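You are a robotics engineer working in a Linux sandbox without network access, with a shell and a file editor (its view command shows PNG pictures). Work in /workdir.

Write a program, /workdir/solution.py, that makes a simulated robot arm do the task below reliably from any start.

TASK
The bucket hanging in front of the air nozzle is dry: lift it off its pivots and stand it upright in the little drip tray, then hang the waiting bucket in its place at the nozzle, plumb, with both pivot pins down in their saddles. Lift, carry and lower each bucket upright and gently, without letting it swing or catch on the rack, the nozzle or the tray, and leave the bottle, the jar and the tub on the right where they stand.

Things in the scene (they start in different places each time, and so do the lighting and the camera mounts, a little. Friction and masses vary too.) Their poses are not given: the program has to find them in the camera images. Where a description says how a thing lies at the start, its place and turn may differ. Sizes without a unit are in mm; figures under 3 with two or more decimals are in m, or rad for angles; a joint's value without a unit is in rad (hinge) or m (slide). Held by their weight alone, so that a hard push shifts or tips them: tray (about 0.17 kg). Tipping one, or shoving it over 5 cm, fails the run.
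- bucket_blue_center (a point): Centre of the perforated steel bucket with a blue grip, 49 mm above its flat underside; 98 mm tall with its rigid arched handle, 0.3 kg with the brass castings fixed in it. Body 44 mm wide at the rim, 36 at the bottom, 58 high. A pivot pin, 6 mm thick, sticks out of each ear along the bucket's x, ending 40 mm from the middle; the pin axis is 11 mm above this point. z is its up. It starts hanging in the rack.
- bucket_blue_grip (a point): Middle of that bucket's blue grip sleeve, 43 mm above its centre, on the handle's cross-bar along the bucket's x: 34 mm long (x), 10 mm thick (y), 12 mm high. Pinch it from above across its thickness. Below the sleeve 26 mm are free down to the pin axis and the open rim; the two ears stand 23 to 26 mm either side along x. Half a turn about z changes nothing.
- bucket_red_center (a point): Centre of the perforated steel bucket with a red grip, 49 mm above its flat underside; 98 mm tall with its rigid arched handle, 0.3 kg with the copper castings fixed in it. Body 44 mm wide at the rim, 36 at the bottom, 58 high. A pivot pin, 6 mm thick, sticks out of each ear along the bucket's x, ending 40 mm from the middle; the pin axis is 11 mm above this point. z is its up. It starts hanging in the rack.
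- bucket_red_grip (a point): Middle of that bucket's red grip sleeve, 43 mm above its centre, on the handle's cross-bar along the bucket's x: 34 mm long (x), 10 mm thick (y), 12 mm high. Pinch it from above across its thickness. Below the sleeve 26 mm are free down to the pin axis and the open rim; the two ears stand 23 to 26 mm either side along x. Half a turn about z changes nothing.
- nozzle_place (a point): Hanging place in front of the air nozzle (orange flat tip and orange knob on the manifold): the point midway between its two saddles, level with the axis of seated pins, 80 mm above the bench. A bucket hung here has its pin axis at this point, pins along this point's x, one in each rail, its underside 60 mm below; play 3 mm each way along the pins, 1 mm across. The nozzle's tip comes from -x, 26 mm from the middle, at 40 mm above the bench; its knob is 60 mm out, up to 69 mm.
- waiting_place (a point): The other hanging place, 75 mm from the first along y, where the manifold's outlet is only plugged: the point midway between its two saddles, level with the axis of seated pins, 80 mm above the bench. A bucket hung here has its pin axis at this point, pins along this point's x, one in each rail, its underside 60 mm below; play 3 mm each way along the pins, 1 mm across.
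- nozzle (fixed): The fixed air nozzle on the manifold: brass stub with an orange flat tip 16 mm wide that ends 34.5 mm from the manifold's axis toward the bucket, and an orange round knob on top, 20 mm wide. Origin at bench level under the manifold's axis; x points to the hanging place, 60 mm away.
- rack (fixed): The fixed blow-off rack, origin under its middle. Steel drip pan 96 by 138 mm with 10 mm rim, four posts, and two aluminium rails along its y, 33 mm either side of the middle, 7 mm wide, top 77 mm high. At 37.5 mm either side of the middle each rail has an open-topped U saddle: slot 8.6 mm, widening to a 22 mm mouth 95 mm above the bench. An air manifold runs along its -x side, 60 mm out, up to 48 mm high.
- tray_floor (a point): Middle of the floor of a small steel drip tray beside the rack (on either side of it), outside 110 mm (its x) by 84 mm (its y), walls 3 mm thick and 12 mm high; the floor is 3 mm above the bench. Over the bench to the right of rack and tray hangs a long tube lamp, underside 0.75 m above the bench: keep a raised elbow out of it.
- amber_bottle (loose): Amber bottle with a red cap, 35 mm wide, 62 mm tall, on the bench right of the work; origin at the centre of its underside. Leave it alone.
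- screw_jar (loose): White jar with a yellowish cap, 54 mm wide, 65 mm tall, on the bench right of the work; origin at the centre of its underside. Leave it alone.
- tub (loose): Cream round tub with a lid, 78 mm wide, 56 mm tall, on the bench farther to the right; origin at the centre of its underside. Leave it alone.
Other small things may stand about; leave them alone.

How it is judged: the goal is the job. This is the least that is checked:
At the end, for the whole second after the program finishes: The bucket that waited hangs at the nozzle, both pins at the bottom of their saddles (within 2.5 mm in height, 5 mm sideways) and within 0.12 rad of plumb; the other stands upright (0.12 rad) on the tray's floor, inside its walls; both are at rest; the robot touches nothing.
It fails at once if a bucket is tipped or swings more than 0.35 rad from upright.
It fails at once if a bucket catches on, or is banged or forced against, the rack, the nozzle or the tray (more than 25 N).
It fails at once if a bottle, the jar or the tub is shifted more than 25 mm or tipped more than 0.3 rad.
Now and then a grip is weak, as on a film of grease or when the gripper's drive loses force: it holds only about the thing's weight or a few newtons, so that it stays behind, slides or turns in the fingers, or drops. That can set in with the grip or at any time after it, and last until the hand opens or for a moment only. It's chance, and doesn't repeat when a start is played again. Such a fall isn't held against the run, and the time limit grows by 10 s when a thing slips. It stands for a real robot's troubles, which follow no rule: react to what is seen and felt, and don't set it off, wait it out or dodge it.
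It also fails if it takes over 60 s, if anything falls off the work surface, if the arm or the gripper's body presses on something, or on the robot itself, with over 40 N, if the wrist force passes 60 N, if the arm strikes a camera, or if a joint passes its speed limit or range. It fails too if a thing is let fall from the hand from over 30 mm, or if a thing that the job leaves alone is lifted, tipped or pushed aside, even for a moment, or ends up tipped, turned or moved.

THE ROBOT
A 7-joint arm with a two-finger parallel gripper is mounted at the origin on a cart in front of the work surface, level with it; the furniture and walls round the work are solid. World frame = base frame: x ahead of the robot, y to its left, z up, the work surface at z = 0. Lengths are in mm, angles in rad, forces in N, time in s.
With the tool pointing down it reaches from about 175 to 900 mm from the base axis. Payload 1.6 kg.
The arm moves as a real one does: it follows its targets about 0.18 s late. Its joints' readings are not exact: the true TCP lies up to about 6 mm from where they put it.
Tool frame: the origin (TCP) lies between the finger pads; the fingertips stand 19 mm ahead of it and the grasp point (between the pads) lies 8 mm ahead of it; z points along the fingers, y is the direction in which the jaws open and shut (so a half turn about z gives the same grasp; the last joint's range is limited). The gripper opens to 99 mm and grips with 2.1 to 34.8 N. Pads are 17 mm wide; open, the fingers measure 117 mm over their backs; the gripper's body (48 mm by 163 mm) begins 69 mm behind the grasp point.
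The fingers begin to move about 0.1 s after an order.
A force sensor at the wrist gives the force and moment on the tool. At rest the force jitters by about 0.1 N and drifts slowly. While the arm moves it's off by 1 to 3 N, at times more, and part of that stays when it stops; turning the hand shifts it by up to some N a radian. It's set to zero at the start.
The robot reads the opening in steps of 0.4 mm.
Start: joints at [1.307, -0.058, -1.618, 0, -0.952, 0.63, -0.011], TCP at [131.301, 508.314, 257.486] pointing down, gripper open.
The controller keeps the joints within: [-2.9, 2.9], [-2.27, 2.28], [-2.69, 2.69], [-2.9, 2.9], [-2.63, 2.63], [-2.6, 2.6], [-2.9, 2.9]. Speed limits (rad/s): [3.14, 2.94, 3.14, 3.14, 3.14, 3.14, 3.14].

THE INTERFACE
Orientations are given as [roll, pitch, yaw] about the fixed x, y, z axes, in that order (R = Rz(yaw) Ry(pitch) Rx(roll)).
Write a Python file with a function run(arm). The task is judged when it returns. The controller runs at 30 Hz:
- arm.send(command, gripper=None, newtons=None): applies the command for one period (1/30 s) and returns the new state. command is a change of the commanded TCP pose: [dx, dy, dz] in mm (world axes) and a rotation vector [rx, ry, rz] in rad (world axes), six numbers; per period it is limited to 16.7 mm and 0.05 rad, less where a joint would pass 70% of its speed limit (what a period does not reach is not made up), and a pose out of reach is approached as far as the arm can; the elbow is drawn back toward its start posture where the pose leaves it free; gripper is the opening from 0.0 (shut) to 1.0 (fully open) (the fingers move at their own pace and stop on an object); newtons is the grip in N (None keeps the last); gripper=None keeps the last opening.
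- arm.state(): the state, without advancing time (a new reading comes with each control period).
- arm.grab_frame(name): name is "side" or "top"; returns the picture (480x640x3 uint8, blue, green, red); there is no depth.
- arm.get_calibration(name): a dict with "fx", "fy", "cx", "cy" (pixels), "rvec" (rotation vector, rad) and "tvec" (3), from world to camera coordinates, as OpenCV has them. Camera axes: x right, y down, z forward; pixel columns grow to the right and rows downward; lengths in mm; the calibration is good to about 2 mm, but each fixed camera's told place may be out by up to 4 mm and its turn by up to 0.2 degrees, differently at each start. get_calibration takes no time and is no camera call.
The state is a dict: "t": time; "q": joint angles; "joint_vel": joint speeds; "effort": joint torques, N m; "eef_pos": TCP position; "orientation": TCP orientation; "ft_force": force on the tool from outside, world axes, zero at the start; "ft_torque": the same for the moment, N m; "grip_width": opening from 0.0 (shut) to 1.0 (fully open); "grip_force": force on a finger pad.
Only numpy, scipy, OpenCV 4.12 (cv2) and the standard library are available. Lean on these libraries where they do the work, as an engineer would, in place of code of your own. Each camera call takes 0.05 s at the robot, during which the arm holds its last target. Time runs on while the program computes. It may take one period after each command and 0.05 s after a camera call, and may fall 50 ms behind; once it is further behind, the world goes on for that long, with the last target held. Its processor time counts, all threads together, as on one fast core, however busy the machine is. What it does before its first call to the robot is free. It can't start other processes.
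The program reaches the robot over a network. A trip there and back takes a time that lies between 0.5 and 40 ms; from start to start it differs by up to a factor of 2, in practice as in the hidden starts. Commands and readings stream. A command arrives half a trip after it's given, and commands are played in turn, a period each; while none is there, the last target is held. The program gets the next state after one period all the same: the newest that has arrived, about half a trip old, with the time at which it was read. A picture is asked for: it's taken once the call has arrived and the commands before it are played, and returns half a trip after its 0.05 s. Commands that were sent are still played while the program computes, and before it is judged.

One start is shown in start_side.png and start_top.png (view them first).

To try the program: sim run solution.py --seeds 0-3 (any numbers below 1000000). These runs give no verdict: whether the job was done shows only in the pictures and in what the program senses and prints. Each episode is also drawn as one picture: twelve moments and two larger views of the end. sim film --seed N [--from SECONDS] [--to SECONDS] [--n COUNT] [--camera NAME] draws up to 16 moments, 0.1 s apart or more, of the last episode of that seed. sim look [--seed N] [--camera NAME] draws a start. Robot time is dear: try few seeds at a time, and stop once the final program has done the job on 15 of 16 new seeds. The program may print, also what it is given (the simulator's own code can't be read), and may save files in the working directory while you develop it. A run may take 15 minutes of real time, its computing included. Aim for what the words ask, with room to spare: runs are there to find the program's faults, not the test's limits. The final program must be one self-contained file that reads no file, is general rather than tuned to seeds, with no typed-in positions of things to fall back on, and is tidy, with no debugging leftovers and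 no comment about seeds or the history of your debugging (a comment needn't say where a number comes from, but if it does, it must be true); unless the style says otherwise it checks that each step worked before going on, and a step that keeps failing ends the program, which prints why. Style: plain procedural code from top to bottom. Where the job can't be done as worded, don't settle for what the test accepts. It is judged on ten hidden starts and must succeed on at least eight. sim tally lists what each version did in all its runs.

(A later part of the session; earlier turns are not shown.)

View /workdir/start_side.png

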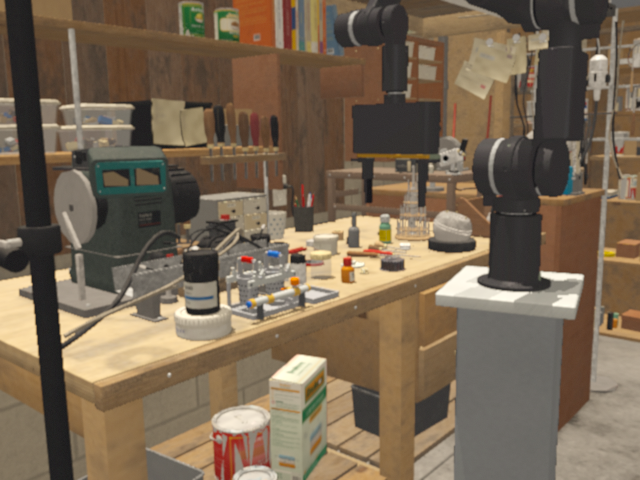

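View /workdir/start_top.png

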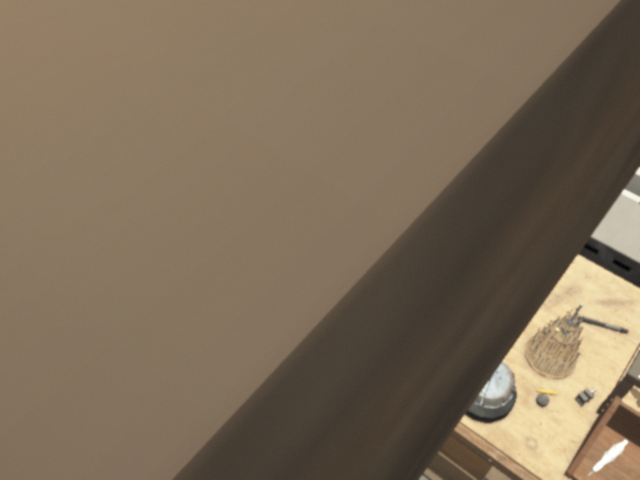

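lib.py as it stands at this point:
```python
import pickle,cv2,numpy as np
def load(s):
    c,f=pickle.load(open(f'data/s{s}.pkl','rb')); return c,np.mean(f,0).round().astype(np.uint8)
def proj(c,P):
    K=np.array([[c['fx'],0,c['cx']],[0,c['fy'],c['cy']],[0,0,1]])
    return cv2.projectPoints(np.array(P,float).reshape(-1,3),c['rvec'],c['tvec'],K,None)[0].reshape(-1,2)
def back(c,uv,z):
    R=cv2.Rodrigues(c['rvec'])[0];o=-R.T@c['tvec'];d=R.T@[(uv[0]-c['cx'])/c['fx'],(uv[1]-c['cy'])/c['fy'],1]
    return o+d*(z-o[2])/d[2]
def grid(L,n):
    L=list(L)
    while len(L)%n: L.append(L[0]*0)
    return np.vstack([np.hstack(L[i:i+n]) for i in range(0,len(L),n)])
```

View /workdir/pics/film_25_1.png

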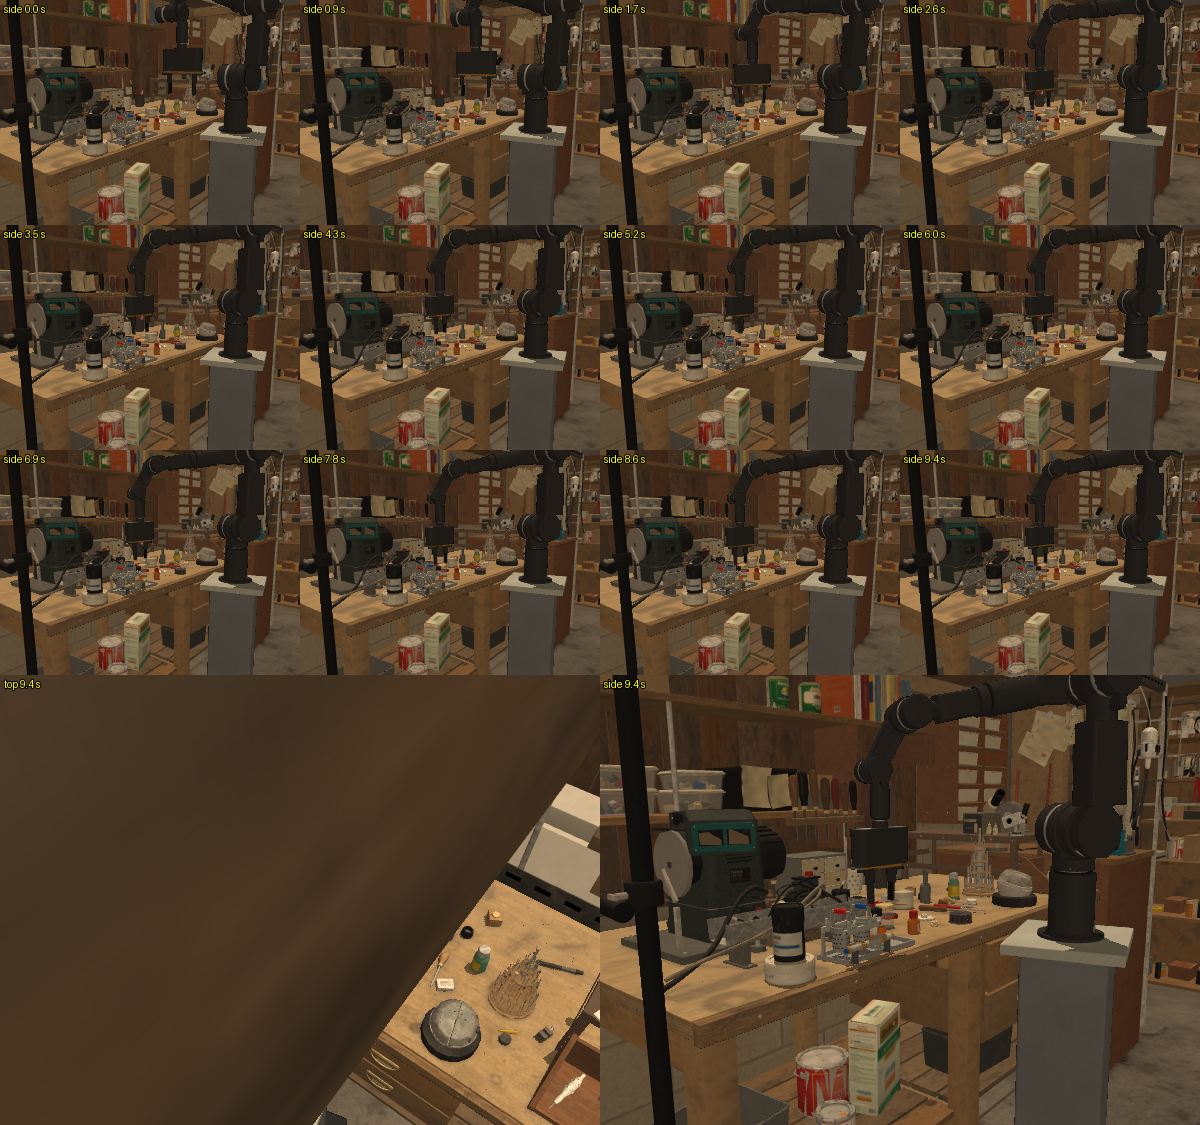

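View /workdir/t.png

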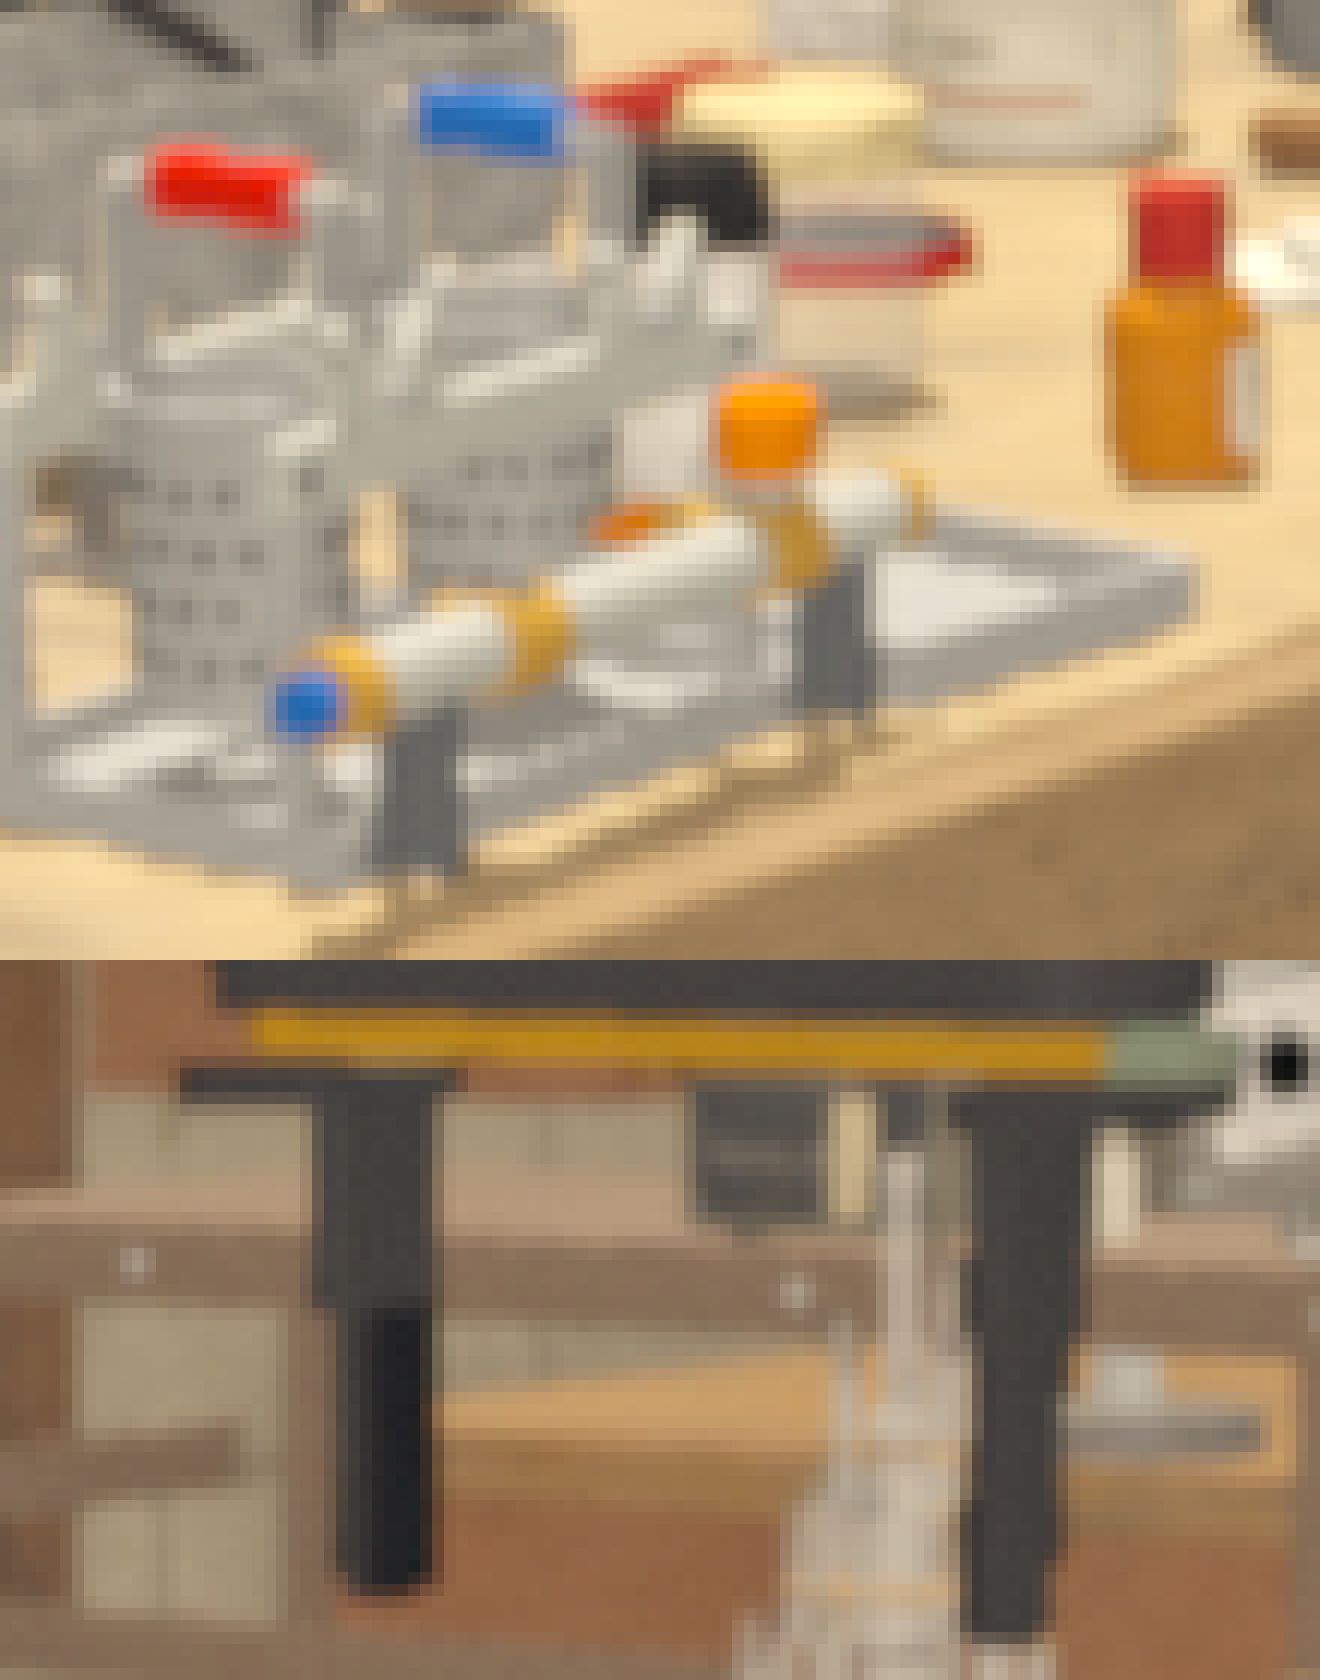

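```bash
cd /workdir; cat > vis.py <<'E'
import itertools
import cv2, numpy as np
from scipy import ndimage, optimize
cv2.setNumThreads(1)
FINE=4; BLUR=0.7
def turn(yaw):
    c,s=np.cos(yaw),np.sin(yaw); return np.array([[c,-s,0],[s,c,0],[0,0,1.]])
def camera(c):
    K=np.array([[c['fx'],0,c['cx']],[0,c['fy'],c['cy']],[0,0,1]])
    return K@np.c_[cv2.Rodrigues(np.array(c['rvec'],float))[0],c['tvec']]
def project(cam,P):
    h=np.asarray(P)@cam[:,:3].T+cam[:,3]; return h[...,:2]/h[...,2:]
def eye(cam): return -np.linalg.solve(cam[:,:3],cam[:,3])
def on_level(cam,uv,z):
    d=np.linalg.solve(cam[:,:3],[*uv,1]);o=eye(cam);return o+d*(z-o[2])/d[2]
def place(pose,P): return np.asarray(P,float)@turn(pose[3]).T+pose[:3]
def box(x,y,z): return np.array(list(itertools.product(*map(np.atleast_1d,(x,y,z)))),float)
A=np.linspace(0,2*np.pi,16,endpoint=False)
def pipe(y0,y1,r): return np.vstack([np.c_[-60+r*np.cos(A),0*A+y,40+r*np.sin(A)] for y in (y0,y1)])
def cone(x,y,z,r): return np.vstack([np.c_[x+b*np.cos(A),y+b*np.sin(A),0*A+a] for a,b in zip(z,r)])
def pm(c,h): return (c-h,c+h)
def pan(a,b,h,w,f):
    return [('floor',box(pm(0,a-w),pm(0,b-w),f)),('xin',box(a-w,pm(0,b-w),(f,h))),('yin',box(pm(0,a-w),w-b,(f,h))),
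     ('rim',box((a-w,a),pm(0,b),h)),('rim',box((-a,w-a),pm(0,b),h)),('rim',box(pm(0,a),(b-w,b),h)),('rim',box(pm(0,a),(-b,w-b),h)),
     ('xout',box(-a,pm(0,b),(0,h))),('yout',box(pm(0,a),b,(0,h)))]
D=dict(posty=62,postw=4,posth=3.5,raill=66,railz=62,legy=54,legx=6,legw=5,piper=8,colr=9.3,colw=6,e0=68,e1=78,er=9,cap=86,capr=5.5,f0=-68,f1=-74,fr=8,knobz=55,knobr=10)
def rack(side,D=D,sl=(0,0)):
    d=type('o',(),D)
    P=pan(48,69,10,2,2)
    def rail(x): return [(f'post{x}{s}',box(pm(x,d.posth),pm(s*d.posty,d.postw),(10,70))) for s in(-1,1)]+[(f'rail{x}',box(pm(x,3.5),pm(0,d.raill),(d.railz,77))),('railtop',box(pm(x,3.5),pm(0,d.raill),77))]
    P+=rail(33)
    for s,x in zip((-1,1),sl):
        y=37.5*s
        P+=[(f'body{s}',cone(x,y,(20,78),(18,22))),(f'h{s}',box(pm(x+24.5,1.5),pm(y,5),(78,112))),(f'grip{s}',box(pm(x,17),pm(y,5),(106,118))),(f'h{s}',box((x-24,x-17),pm(y,4),(108,116))),(f'h{s}',box(pm(x-24.5,1.5),pm(y,5),(78,112)))]
    P+=rail(-33)
    P+=[('tip',box((-36,-25.5),pm(37.5*side,8),(38,42)))]
    P+=[('leg',box(pm(-60,d.legx),pm(s*d.legy,d.legw),(0,35))) for s in(-1,1)]
    P+=[('brass',pipe(d.f1,d.f0,d.fr))]
    y=d.f0
    for a,b,r in((-37.5-d.colw,-37.5+d.colw,d.colr),(37.5-d.colw,37.5+d.colw,d.colr),(d.e0,d.e1,d.er)):
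        P+=[('pipe',pipe(y,a,d.piper)),('brass',pipe(a,b,r))];y=b
    P+=[('cap',pipe(y,d.cap,d.capr)),('knob',cone(-60,37.5*side,(d.knobz,69),(d.knobr,)*2))]
    return P
def paint(cam,parts,pose,colours,backdrop,corner):
    canvas=backdrop.copy()
    for name,pts in parts:
        uv=(project(cam,place(pose,pts))-corner+.5)*FINE-.5
        cv2.fillConvexPoly(canvas,cv2.convexHull(np.round(uv*256).astype(np.int32)),colours[name],cv2.LINE_8,8)
    small=cv2.resize(canvas,None,fx=1/FINE,fy=1/FINE,interpolation=cv2.INTER_AREA)
    return cv2.GaussianBlur(small.astype(np.float32),(0,0),BLUR)
W=np.array([[.2,.2,.2],[.7,0,-.7],[-.5,1,-.5]],np.float32)
def setup(cam,im,parts,pose,bg=None):
    uv=project(cam,place(pose,np.vstack([p for _,p in parts])))
    lo=uv.min(0).astype(int)-6;hi=uv.max(0).astype(int)+7
    win=np.s_[lo[1]:hi[1],lo[0]:hi[0]];crop=im[win]
    names=sorted({n for n,_ in parts});blank=np.zeros(np.array(crop.shape[:2])*FINE,np.uint8)
    cov=np.dstack([paint(cam,parts,pose,{m:255*(m==n) for m in names},blank,lo) for n in names])/255
    tot=cov.sum(2)
    b=cv2.inpaint(crop,(tot>.03).astype(np.uint8),2,cv2.INPAINT_NS) if bg is None else bg[win]
    m=ndimage.binary_dilation(tot>.03)
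    col=np.linalg.lstsq(cov[m],(crop-(1-tot[...,None])*b)[m],rcond=1e-3)[0]
    col=dict(zip(names,np.clip(col,0,255).tolist()))
    B=cv2.resize(b,None,fx=FINE,fy=FINE,interpolation=cv2.INTER_NEAREST)
    def res(parts,pose): return ((paint(cam,parts,pose,col,B,lo)-crop)[m]@W.T).ravel().astype(float)
    return res,lambda:np.hstack([crop,paint(cam,parts,pose,col,B,lo).astype(np.uint8)])
def fit(cam,im,parts,pose,steps,n=8,bg=None):
    steps=np.array(steps,float)
    for i in range(n):
        res,show=setup(cam,im,parts,pose,bg)
        for k in range(2):
            r=res(parts,pose);J=np.array([(res(parts,pose+s)-res(parts,pose-s))/2 for s in steps]).T
            w=(1+(r/12)**2)**-.5
            pose=pose+np.linalg.lstsq(J*w[:,None],-r*w,rcond=None)[0]@steps
    return pose,np.abs(r).mean(),show
def tints(im):
    b,g,r=cv2.split(cv2.GaussianBlur(im.astype(np.float32),(0,0),1.0));t=b+g+r+30
    return dict(blue=(b-r)/t+.02,red=(r-2*g+b)/t,orange=np.minimum(r-g,g-b)/t-.06)
def coarse(cam,im):
    T=tints(im);best=(0,)
    pk=np.argwhere((T['blue']==ndimage.maximum_filter(T['blue'],3))&(T['blue']>.05))
    for v,u in pk:
      for du in(-3,-1.5,0,1.5,3):
        g=on_level(cam,(u+du,v),112)
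        if not 175<np.hypot(*g[:2])<900: continue
        for s in(-1,1):
          for yaw in np.arange(-.9,.4,.03):
            pose=np.r_[g-turn(yaw)@[0,37.5*s,112],yaw]
            uv=project(cam,place(pose,[[0,37.5*s,112],[0,-37.5*s,112],[-60,84,40],[-60,-37.5,62],[-60,37.5,62]]))
            x=[max(0,ndimage.map_coordinates(T[k],p[::-1,None],order=1)[0]) for k,p in zip(('blue','red','blue','orange','orange'),uv)]
            sc=x[0]*x[1]*x[2]*max(x[3:])
            if sc>best[0]: best=(sc,pose,1 if x[4]>x[3] else -1,np.array(x))
    return best
E
cat > c1.py <<'E'
from lib import load,grid,pickle
from vis import *
import time
np.set_printoptions(precision=3,suppress=True,linewidth=200)
O={};S=[]
for s in range(20):
    c,im=load(s);cam=camera(c);sc,pose,side,x=coarse(cam,im);t=time.time()
    ray=pose[:3]+[0,0,50]-eye(cam);ray/=np.linalg.norm(ray)
    p,e,show=fit(cam,im,rack(side),pose,[[1,0,0,0],[0,0,.7,0],[*(ray*15),0],[0,0,0,.02]])
    print(s,side,x,pose,p,round(e,2),round(time.time()-t,2));O[s]=(p,side);S.append(cv2.resize(show(),(1000,400),interpolation=cv2.INTER_CUBIC))
pickle.dump(O,open('data/poses.pkl','wb'));cv2.imwrite('s.png',grid(S[:6],2))
E
OMP_NUM_THREADS=1 python3 c1.py
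```

View /workdir/s.png

```text
0 1 [0.355 0.438 0.271 0.    0.181] [392.066 307.514  -0.     -0.36 ] [408.601 264.532  -8.156  -0.391] 5.54 0.37
1 -1 [0.373 0.505 0.304 0.194 0.   ] [439.381 400.726   0.     -0.21 ] [441.281 391.854  -1.129  -0.211] 4.78 0.38
2 -1 [0.374 0.563 0.298 0.133 0.   ] [401.899 307.669   0.     -0.36 ] [414.611 272.448  -8.164  -0.394] 5.64 0.36
3 1 [0.39  0.486 0.274 0.    0.207] [437.83  391.545  -0.     -0.33 ] [430.399 407.545   4.284  -0.275] 5.33 0.38
4 -1 [0.24  0.346 0.194 0.174 0.   ] [407.642 285.647   0.     -0.36 ] [419.955 253.344  -7.539  -0.385] 5.19 0.36
5 1 [0.413 0.598 0.163 0.    0.199] [442.319 403.311   0.     -0.3  ] [433.585 408.821   0.101  -0.332] 6.5 0.39
6 -1 [0.367 0.561 0.292 0.187 0.   ] [420.198 321.768   0.     -0.36 ] [420.87  322.554   0.987  -0.324] 5.65 0.36
7 1 [0.378 0.347 0.232 0.    0.163] [424.441 337.509   0.     -0.39 ] [418.615 348.923   1.18   -0.337] 5.87 0.36
Traceback (most recent call last):
  File "/workdir/c1.py", line 7, in <module>
    c,im=load(s);cam=camera(c);sc,pose,side,x=coarse(cam,im);t=time.time()
                               ^^^^^^^^^^^^^^
ValueError: not enough values to unpack (expected 4, got 1)
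```

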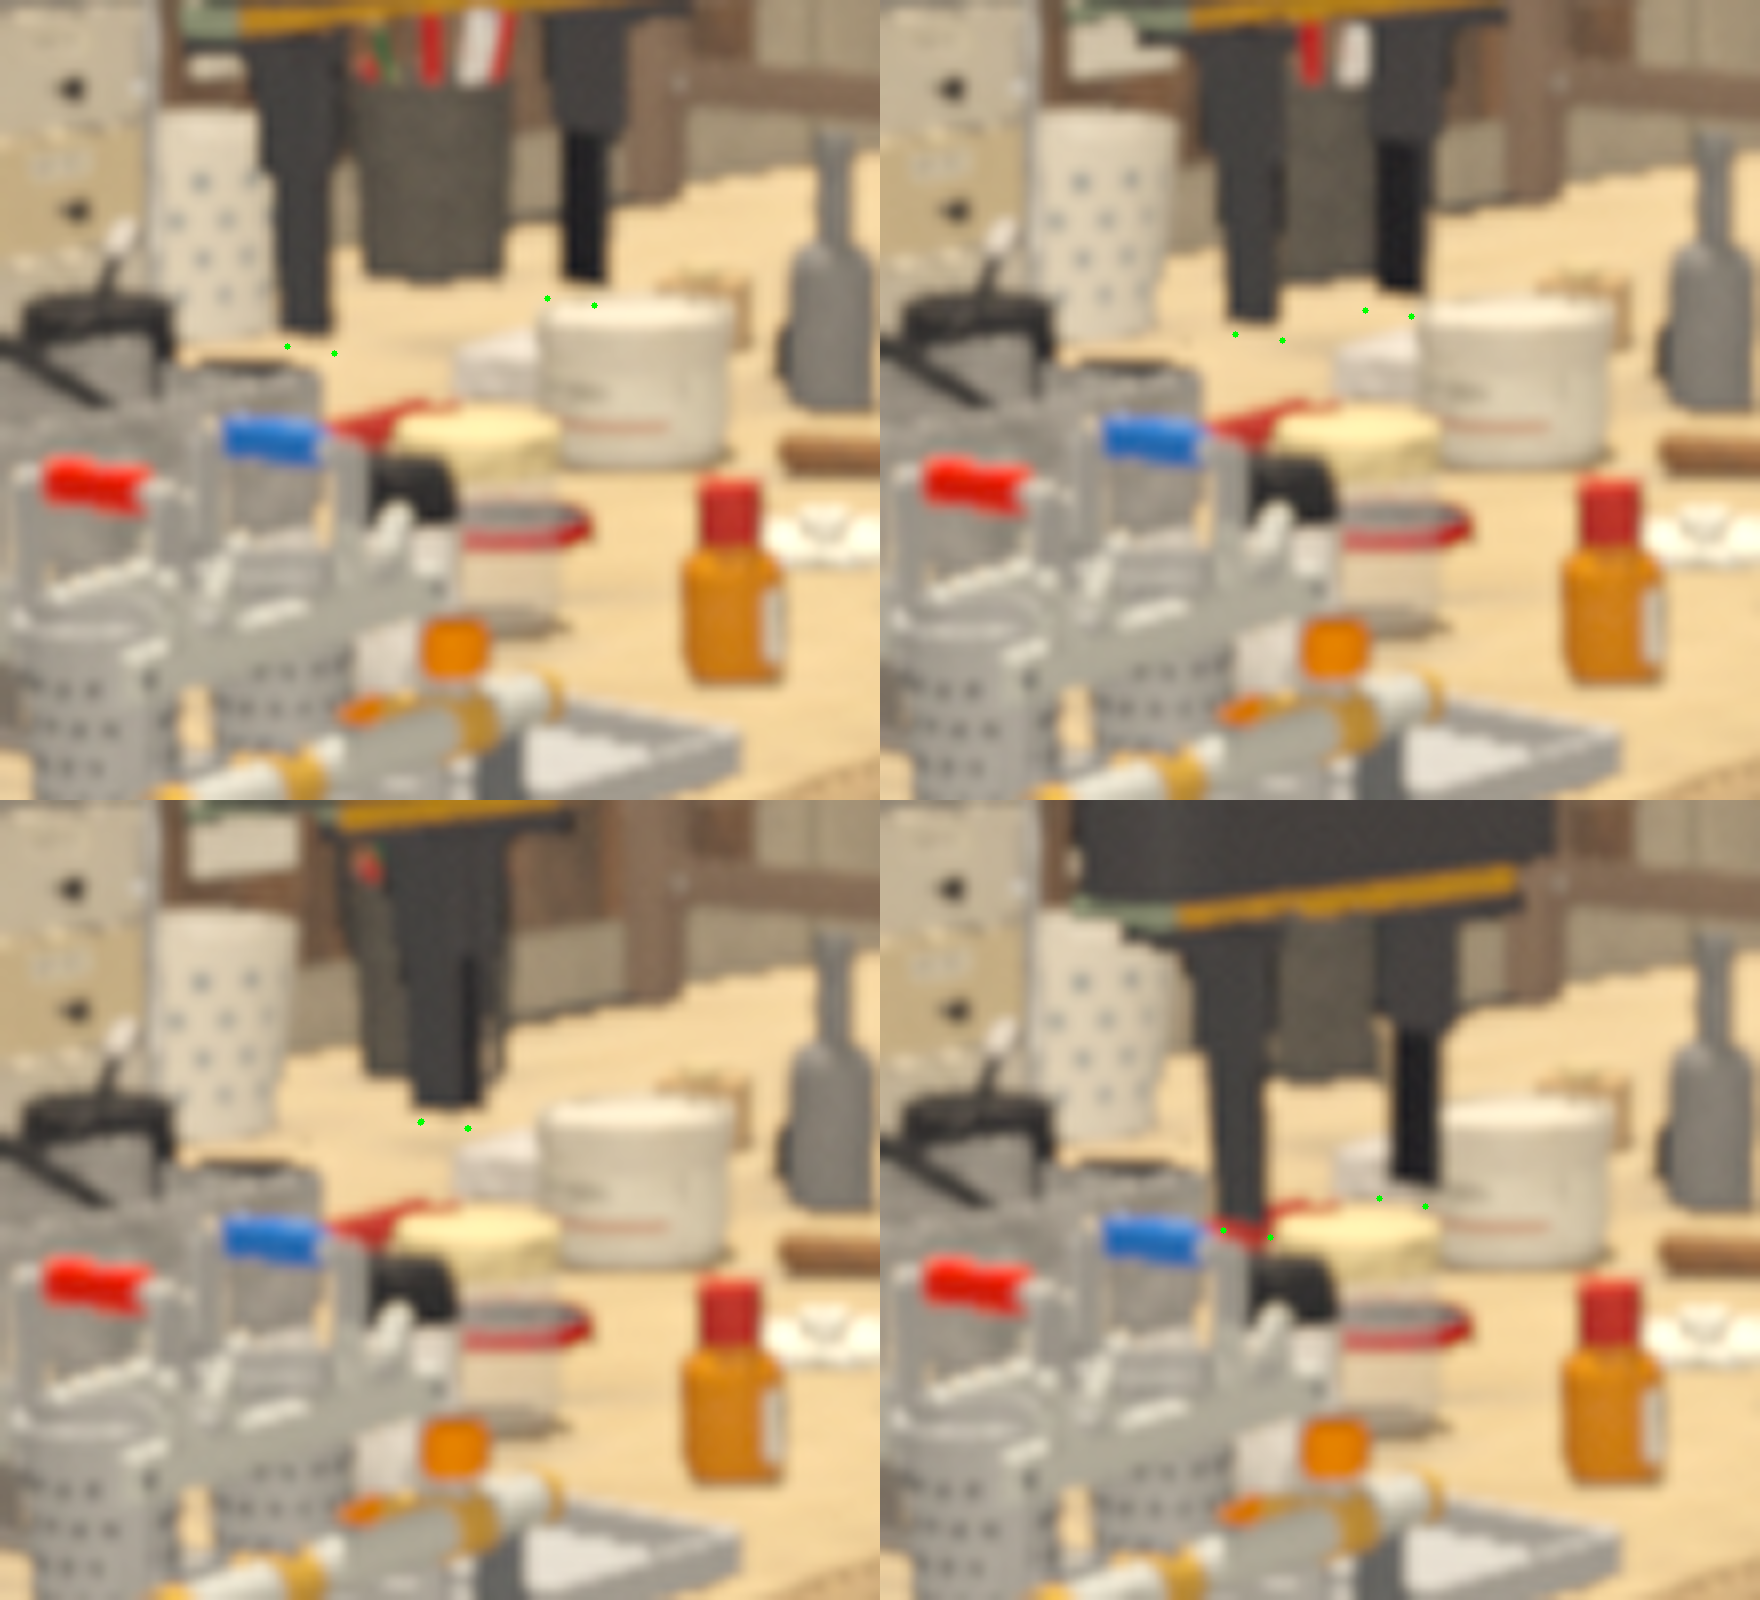

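```bash
cd /workdir; python3 - <<'E'
from lib import load,grid,pickle
from vis import *
np.set_printoptions(precision=2,suppress=True,linewidth=200)
for s in (8,10,4,0):
    c,im=load(s);cam=camera(c);T=tints(im)
    for k,z,th in(('blue',112,.03),('red',112,.15),('orange',62,.06)):
        for v,u in np.argwhere((T[k]==ndimage.maximum_filter(T[k],7))&(T[k]>th)):
            g=on_level(cam,(u,v),z)
            if 200<g[0]<500 and 200<g[1]<720: print(s,k,u,v,g,round(float(T[k][v,u]),2))
    print(coarse(cam,im))
E
```

```text
8 blue 324 237 [410.38 264.4  112.  ] 0.19
8 blue 310 284 [241.18 671.45 112.  ] 0.17
8 red 381 241 [269.18 267.12 112.  ] 0.2
8 red 300 242 [432.81 341.15 112.  ] 0.37
8 red 388 242 [250.58 273.27 112.  ] 0.19
8 red 305 243 [416.72 348.15 112.  ] 0.37
8 red 399 243 [224.25 276.3  112.  ] 0.17
8 red 351 252 [282.61 404.98 112.  ] 0.25
8 orange 351 257 [357.59 230.09  62.  ] 0.14
8 orange 326 270 [354.11 374.25  62.  ] 0.17
8 orange 314 277 [349.71 440.64  62.  ] 0.1
(0,)
10 blue 324 241 [385.25 280.   112.  ] 0.1
10 blue 300 284 [232.08 687.74 112.  ] 0.08
10 red 297 244 [416.74 352.38 112.  ] 0.2
10 red 372 251 [244.75 337.78 112.  ] 0.17
10 red 378 252 [229.77 341.6  112.  ] 0.16
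10 red 351 257 [255.2  426.15 112.  ] 0.2
10 orange 351 264 [323.93 261.35  62.  ] 0.11
10 orange 343 267 [325.61 302.76  62.  ] 0.14
(np.float32(0.00018465046), array([401.3 , 317.13,   0.  ,  -0.36]), -1, array([0.1 , 0.2 , 0.07, 0.13, 0.  ]))
4 blue 304 248 [420.85 320.74 112.  ] 0.24
4 blue 305 287 [248.93 638.25 112.  ] 0.2
4 red 328 245 [392.43 255.4  112.  ] 0.36
4 red 376 254 [256.39 295.81 112.  ] 0.21
4 red 382 255 [241.14 299.16 112.  ] 0.22
4 red 394 258 [207.49 316.09 112.  ] 0.18
4 orange 346 271 [333.17 280.9   62.  ] 0.18
4 orange 339 272 [342.26 298.94  62.  ] 0.12
(np.float32(0.002795958), array([407.64, 285.65,   0.  ,  -0.36]), -1, array([0.24, 0.35, 0.19, 0.17, 0.  ]))
0 blue 299 245 [405.28 342.61 112.  ] 0.35
0 blue 302 284 [226.38 669.1  112.  ] 0.3
0 red 325 241 [374.47 274.39 112.  ] 0.47
0 red 372 250 [232.63 343.9  112.  ] 0.23
0 red 377 250 [222.91 340.27 112.  ] 0.23
0 red 383 252 [203.32 357.35 112.  ] 0.21
0 orange 335 268 [328.47 321.5   62.  ] 0.07
0 orange 320 272 [341.1  370.53  62.  ] 0.18
(np.float32(0.00760425), array([392.07, 307.51,  -0.  ,  -0.36]), 1, array([0.35, 0.44, 0.27, 0.  , 0.18]))
```

```bash
cd /workdir; cat >> vis.py <<'E'
def coarse(cam,im):
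    T=tints(im);best=(0,)
    pk=np.argwhere((T['blue']==ndimage.maximum_filter(T['blue'],5))&(T['blue']>.02))
    poses=[]
    for (v,u),z in itertools.product(pk,(-8,0,8)):
        cap=on_level(cam,(u,v),40+z)
        if 175<np.hypot(*cap[:2])<900:
            poses+=[np.r_[cap-turn(y)@[-60,84,40],y] for y in np.arange(-1,.5,.03)]
    uv=project(cam,[place(p,[[-60,84,40],[0,-37.5,112],[0,37.5,112],[-60,-37.5,62],[-60,37.5,62]]) for p in poses])
    b,r,o=[ndimage.map_coordinates(T[k],uv.T[::-1],order=1).clip(0) for k in('blue','red','orange')]
    sc=b[0]*np.maximum(b[1]*r[2],b[2]*r[1])*np.maximum(o[3],o[4]);i=sc.argmax()
    return sc[i],poses[i],1 if o[4,i]>o[3,i] else -1,o[3:,i]
E
cat > c2.py <<'E'
from lib import load,grid,pickle
from vis import *
from multiprocessing import Pool
O=pickle.load(open('data/poses.pkl','rb'))
def one(a):
    s,p,side,D=a;c,im=load(s);cam=camera(c);ray=p[:3]+[0,0,50]-eye(cam);ray/=np.linalg.norm(ray)
    st=np.array([[1,0,0,0],[0,0,.7,0],[*(ray*15),0],[0,0,0,.02]]);P=rack(side,D)
    p,e,_=fit(cam,im,P,p,st,3);res,_=setup(cam,im,P,p);r=res(P,p);w=(1+(r/12)**2)**-.5
    J=np.array([(res(P,p+x)-res(P,p-x))/2 for x in st]).T*w[:,None]
    G=np.array([(res(rack(side,{**D,k:D[k]+.7}),p)-res(rack(side,{**D,k:D[k]-.7}),p))/1.4 for k in D]).T*w[:,None]
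    G-=J@np.linalg.lstsq(J,G,rcond=None)[0]
    return p,e,G.T@G,-G.T@(r*w)
with Pool(4) as pool:
  for it in range(14):
    R=pool.map(one,[(s,*O[s],D) for s in O])
    for s,x in zip(O,R):O[s]=(x[0],O[s][1])
    d=np.linalg.solve(sum(x[2] for x in R),sum(x[3] for x in R))
    for k,x in zip(D,d):D[k]+=float(np.clip(1.5*x,-1.5,1.5))
    print(round(np.mean([x[1] for x in R]),3),np.mean([x[0][2] for x in R]).round(2),{k:round(v,1) for k,v in D.items()} if it%4==1 else '')
S=[]
for s in O:
    print(s,O[s][0].round(3));c,im=load(s);S.append(cv2.resize(setup(camera(c),im,rack(O[s][1]),O[s][0])[1](),(900,400),interpolation=cv2.INTER_CUBIC))
cv2.imwrite('s.png',grid(S[:6],2));pickle.dump(O,open('data/poses2.pkl','wb'))
E
export OMP_NUM_THREADS=1 OPENBLAS_NUM_THREADS=1; python3 c1.py && python3 c2.py
```

View /workdir/s.png

```text
0 1 [0.    0.178] [407.515 270.149  -8.     -0.4  ] [408.515 264.745  -8.093  -0.391] 5.54 0.39
1 -1 [0.196 0.   ] [437.214 399.971   0.     -0.22 ] [441.374 391.67   -1.175  -0.211] 4.78 0.37
2 -1 [0.152 0.   ] [413.706 279.203  -8.     -0.4  ] [414.792 272.085  -8.273  -0.393] 5.63 0.38
3 1 [0.    0.208] [423.06  424.742   8.     -0.28 ] [430.403 407.539   4.286  -0.275] 5.33 0.38
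4 -1 [0.171 0.   ] [408.601 283.773   0.     -0.37 ] [419.968 253.232  -7.552  -0.386] 5.19 0.36
5 1 [0.   0.23] [419.513 441.54    8.     -0.31 ] [433.572 408.82    0.101  -0.332] 6.5 0.41
6 -1 [0.189 0.   ] [419.527 324.516   0.     -0.34 ] [421.73  320.837   0.576  -0.323] 5.67 0.38
7 1 [0.    0.204] [399.66  382.388   8.     -0.37 ] [418.762 348.634   1.103  -0.337] 5.88 0.38
8 1 [0.    0.167] [393.737 349.883   8.     -0.25 ] [403.002 331.098   4.31   -0.223] 5.06 0.37
9 -1 [0.178 0.   ] [434.796 444.363   0.     -0.22 ] [449.824 411.465  -8.18   -0.254] 4.84 0.38
10 -1 [0.135 0.   ] [398.449 317.652   0.     -0.37 ] [407.746 295.482  -5.158  -0.373] 3.43 0.37
11 -1 [0.151 0.   ] [409.649 333.172   8.     -0.37 ] [416.97  309.839   2.711  -0.391] 4.34 0.38
12 1 [0.    0.203] [426.49  425.957   8.     -0.34 ] [441.934 393.325   0.268  -0.346] 5.99 0.37
13 1 [0.    0.201] [414.701 403.876   0.     -0.37 ] [416.336 399.471  -0.318  -0.339] 5.43 0.38
14 1 [0.    0.192] [405.631 365.503   0.     -0.22 ] [414.063 345.368  -3.378  -0.213] 5.22 0.36
15 -1 [0.219 0.   ] [405.516 292.501   0.     -0.4  ] [412.517 274.272  -3.684  -0.404] 5.62 0.38
16 1 [0.    0.222] [428.734 349.976   0.     -0.37 ] [431.099 347.587   0.673  -0.326] 5.85 0.4
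17 1 [0.065 0.216] [393.671 359.55    8.     -0.34 ] [410.851 328.62    1.25   -0.316] 5.75 0.42
18 -1 [0.207 0.   ] [393.41  382.356   8.     -0.37 ] [414.241 337.431  -2.672  -0.384] 5.58 0.41
19 -1 [0.196 0.   ] [439.811 417.198   0.     -0.4  ] [442.885 410.572  -0.693  -0.403] 5.27 0.4
5.342 -1.7 
4.994 -1.92 {'posty': 63.2, 'postw': 1.4, 'posth': 4.9, 'raill': 66.0, 'railz': 63.7, 'legy': 57.0, 'legx': 4.7, 'legw': 5.2, 'piper': 7.5, 'colr': 8.8, 'colw': 7.6, 'e0': 71.0, 'e1': 81.0, 'er': 7.8, 'cap': 89.0, 'capr': 5.6, 'f0': -71.0, 'f1': -76.9, 'fr': 7.7, 'knobz': 55.1, 'knobr': 8.6}
4.818 -2.31 
4.694 -2.63 
4.614 -2.82 
4.535 -2.84 {'posty': 63.3, 'postw': 1.8, 'posth': 4.1, 'raill': 66.0, 'railz': 63.7, 'legy': 59.1, 'legx': 0.9, 'legw': 8.3, 'piper': 7.5, 'colr': 8.7, 'colw': 7.1, 'e0': 77.0, 'e1': 87.0, 'er': 8.4, 'cap': 91.7, 'capr': 6.4, 'f0': -72.2, 'f1': -77.3, 'fr': 7.7, 'knobz': 55.3, 'knobr': 8.1}
4.457 -2.82 
4.421 -2.86 
4.471 -2.97 
4.443 -2.97 {'posty': 63.4, 'postw': 1.8, 'posth': 4.0, 'raill': 66.0, 'railz': 63.8, 'legy': 59.1, 'legx': -0.4, 'legw': 9.9, 'piper': 7.5, 'colr': 8.6, 'colw': 7.1, 'e0': 78.5, 'e1': 88.1, 'er': 8.3, 'cap': 92.0, 'capr': 6.0, 'f0': -72.4, 'f1': -77.4, 'fr': 7.7, 'knobz': 55.3, 'knobr': 8.1}
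4.446 -2.97 
4.441 -2.96 
4.452 -2.98 
4.45 -2.97 {'posty': 63.4, 'postw': 1.8, 'posth': 4.0, 'raill': 66.0, 'railz': 63.8, 'legy': 59.0, 'legx': -0.5, 'legw': 10.1, 'piper': 7.5, 'colr': 8.6, 'colw': 7.1, 'e0': 78.6, 'e1': 88.2, 'er': 8.3, 'cap': 92.1, 'capr': 5.9, 'f0': -72.4, 'f1': -77.4, 'fr': 7.7, 'knobz': 55.3, 'knobr': 8.1}
0 [ 4.12541e+02  2.57616e+02 -9.87100e+00 -3.68000e-01]
1 [ 4.42374e+02  3.90164e+02 -1.70800e+00 -1.82000e-01]
2 [ 4.16968e+02  2.69118e+02 -9.26800e+00 -3.55000e-01]
3 [ 4.33157e+02  4.03637e+02  3.06000e+00 -2.55000e-01]
4 [ 4.21815e+02  2.49666e+02 -8.49300e+00 -3.54000e-01]
5 [ 4.36390e+02  4.04912e+02 -1.01000e+00 -3.09000e-01]
6 [ 4.22719e+02  3.20208e+02  2.50000e-01 -2.94000e-01]
7 [ 4.21552e+02  3.43786e+02 -1.60000e-01 -3.20000e-01]
8 [ 4.04996e+02  3.27747e+02  3.30300e+00 -2.08000e-01]
9 [ 4.53483e+02  4.06109e+02 -9.87500e+00 -2.12000e-01]
10 [ 4.10550e+02  2.90395e+02 -6.38300e+00 -3.40000e-01]
11 [ 4.24084e+02  2.95900e+02 -5.78000e-01 -3.63000e-01]
12 [ 4.44584e+02  3.89287e+02 -9.15000e-01 -3.29000e-01]
13 [ 4.19765e+02  3.94221e+02 -1.83800e+00 -3.15000e-01]
14 [ 4.15207e+02  3.43385e+02 -4.01800e+00 -1.92000e-01]
15 [ 4.16391e+02  2.66872e+02 -5.61900e+00 -3.61000e-01]
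16 [ 4.34084e+02  3.43174e+02 -6.24000e-01 -3.00000e-01]
17 [ 4.12150e+02  3.26755e+02  7.35000e-01 -2.97000e-01]
18 [ 4.16379e+02  3.34664e+02 -3.57500e+00 -3.51000e-01]
19 [ 4.47671e+02  4.03009e+02 -2.84900e+00 -3.62000e-01]
```

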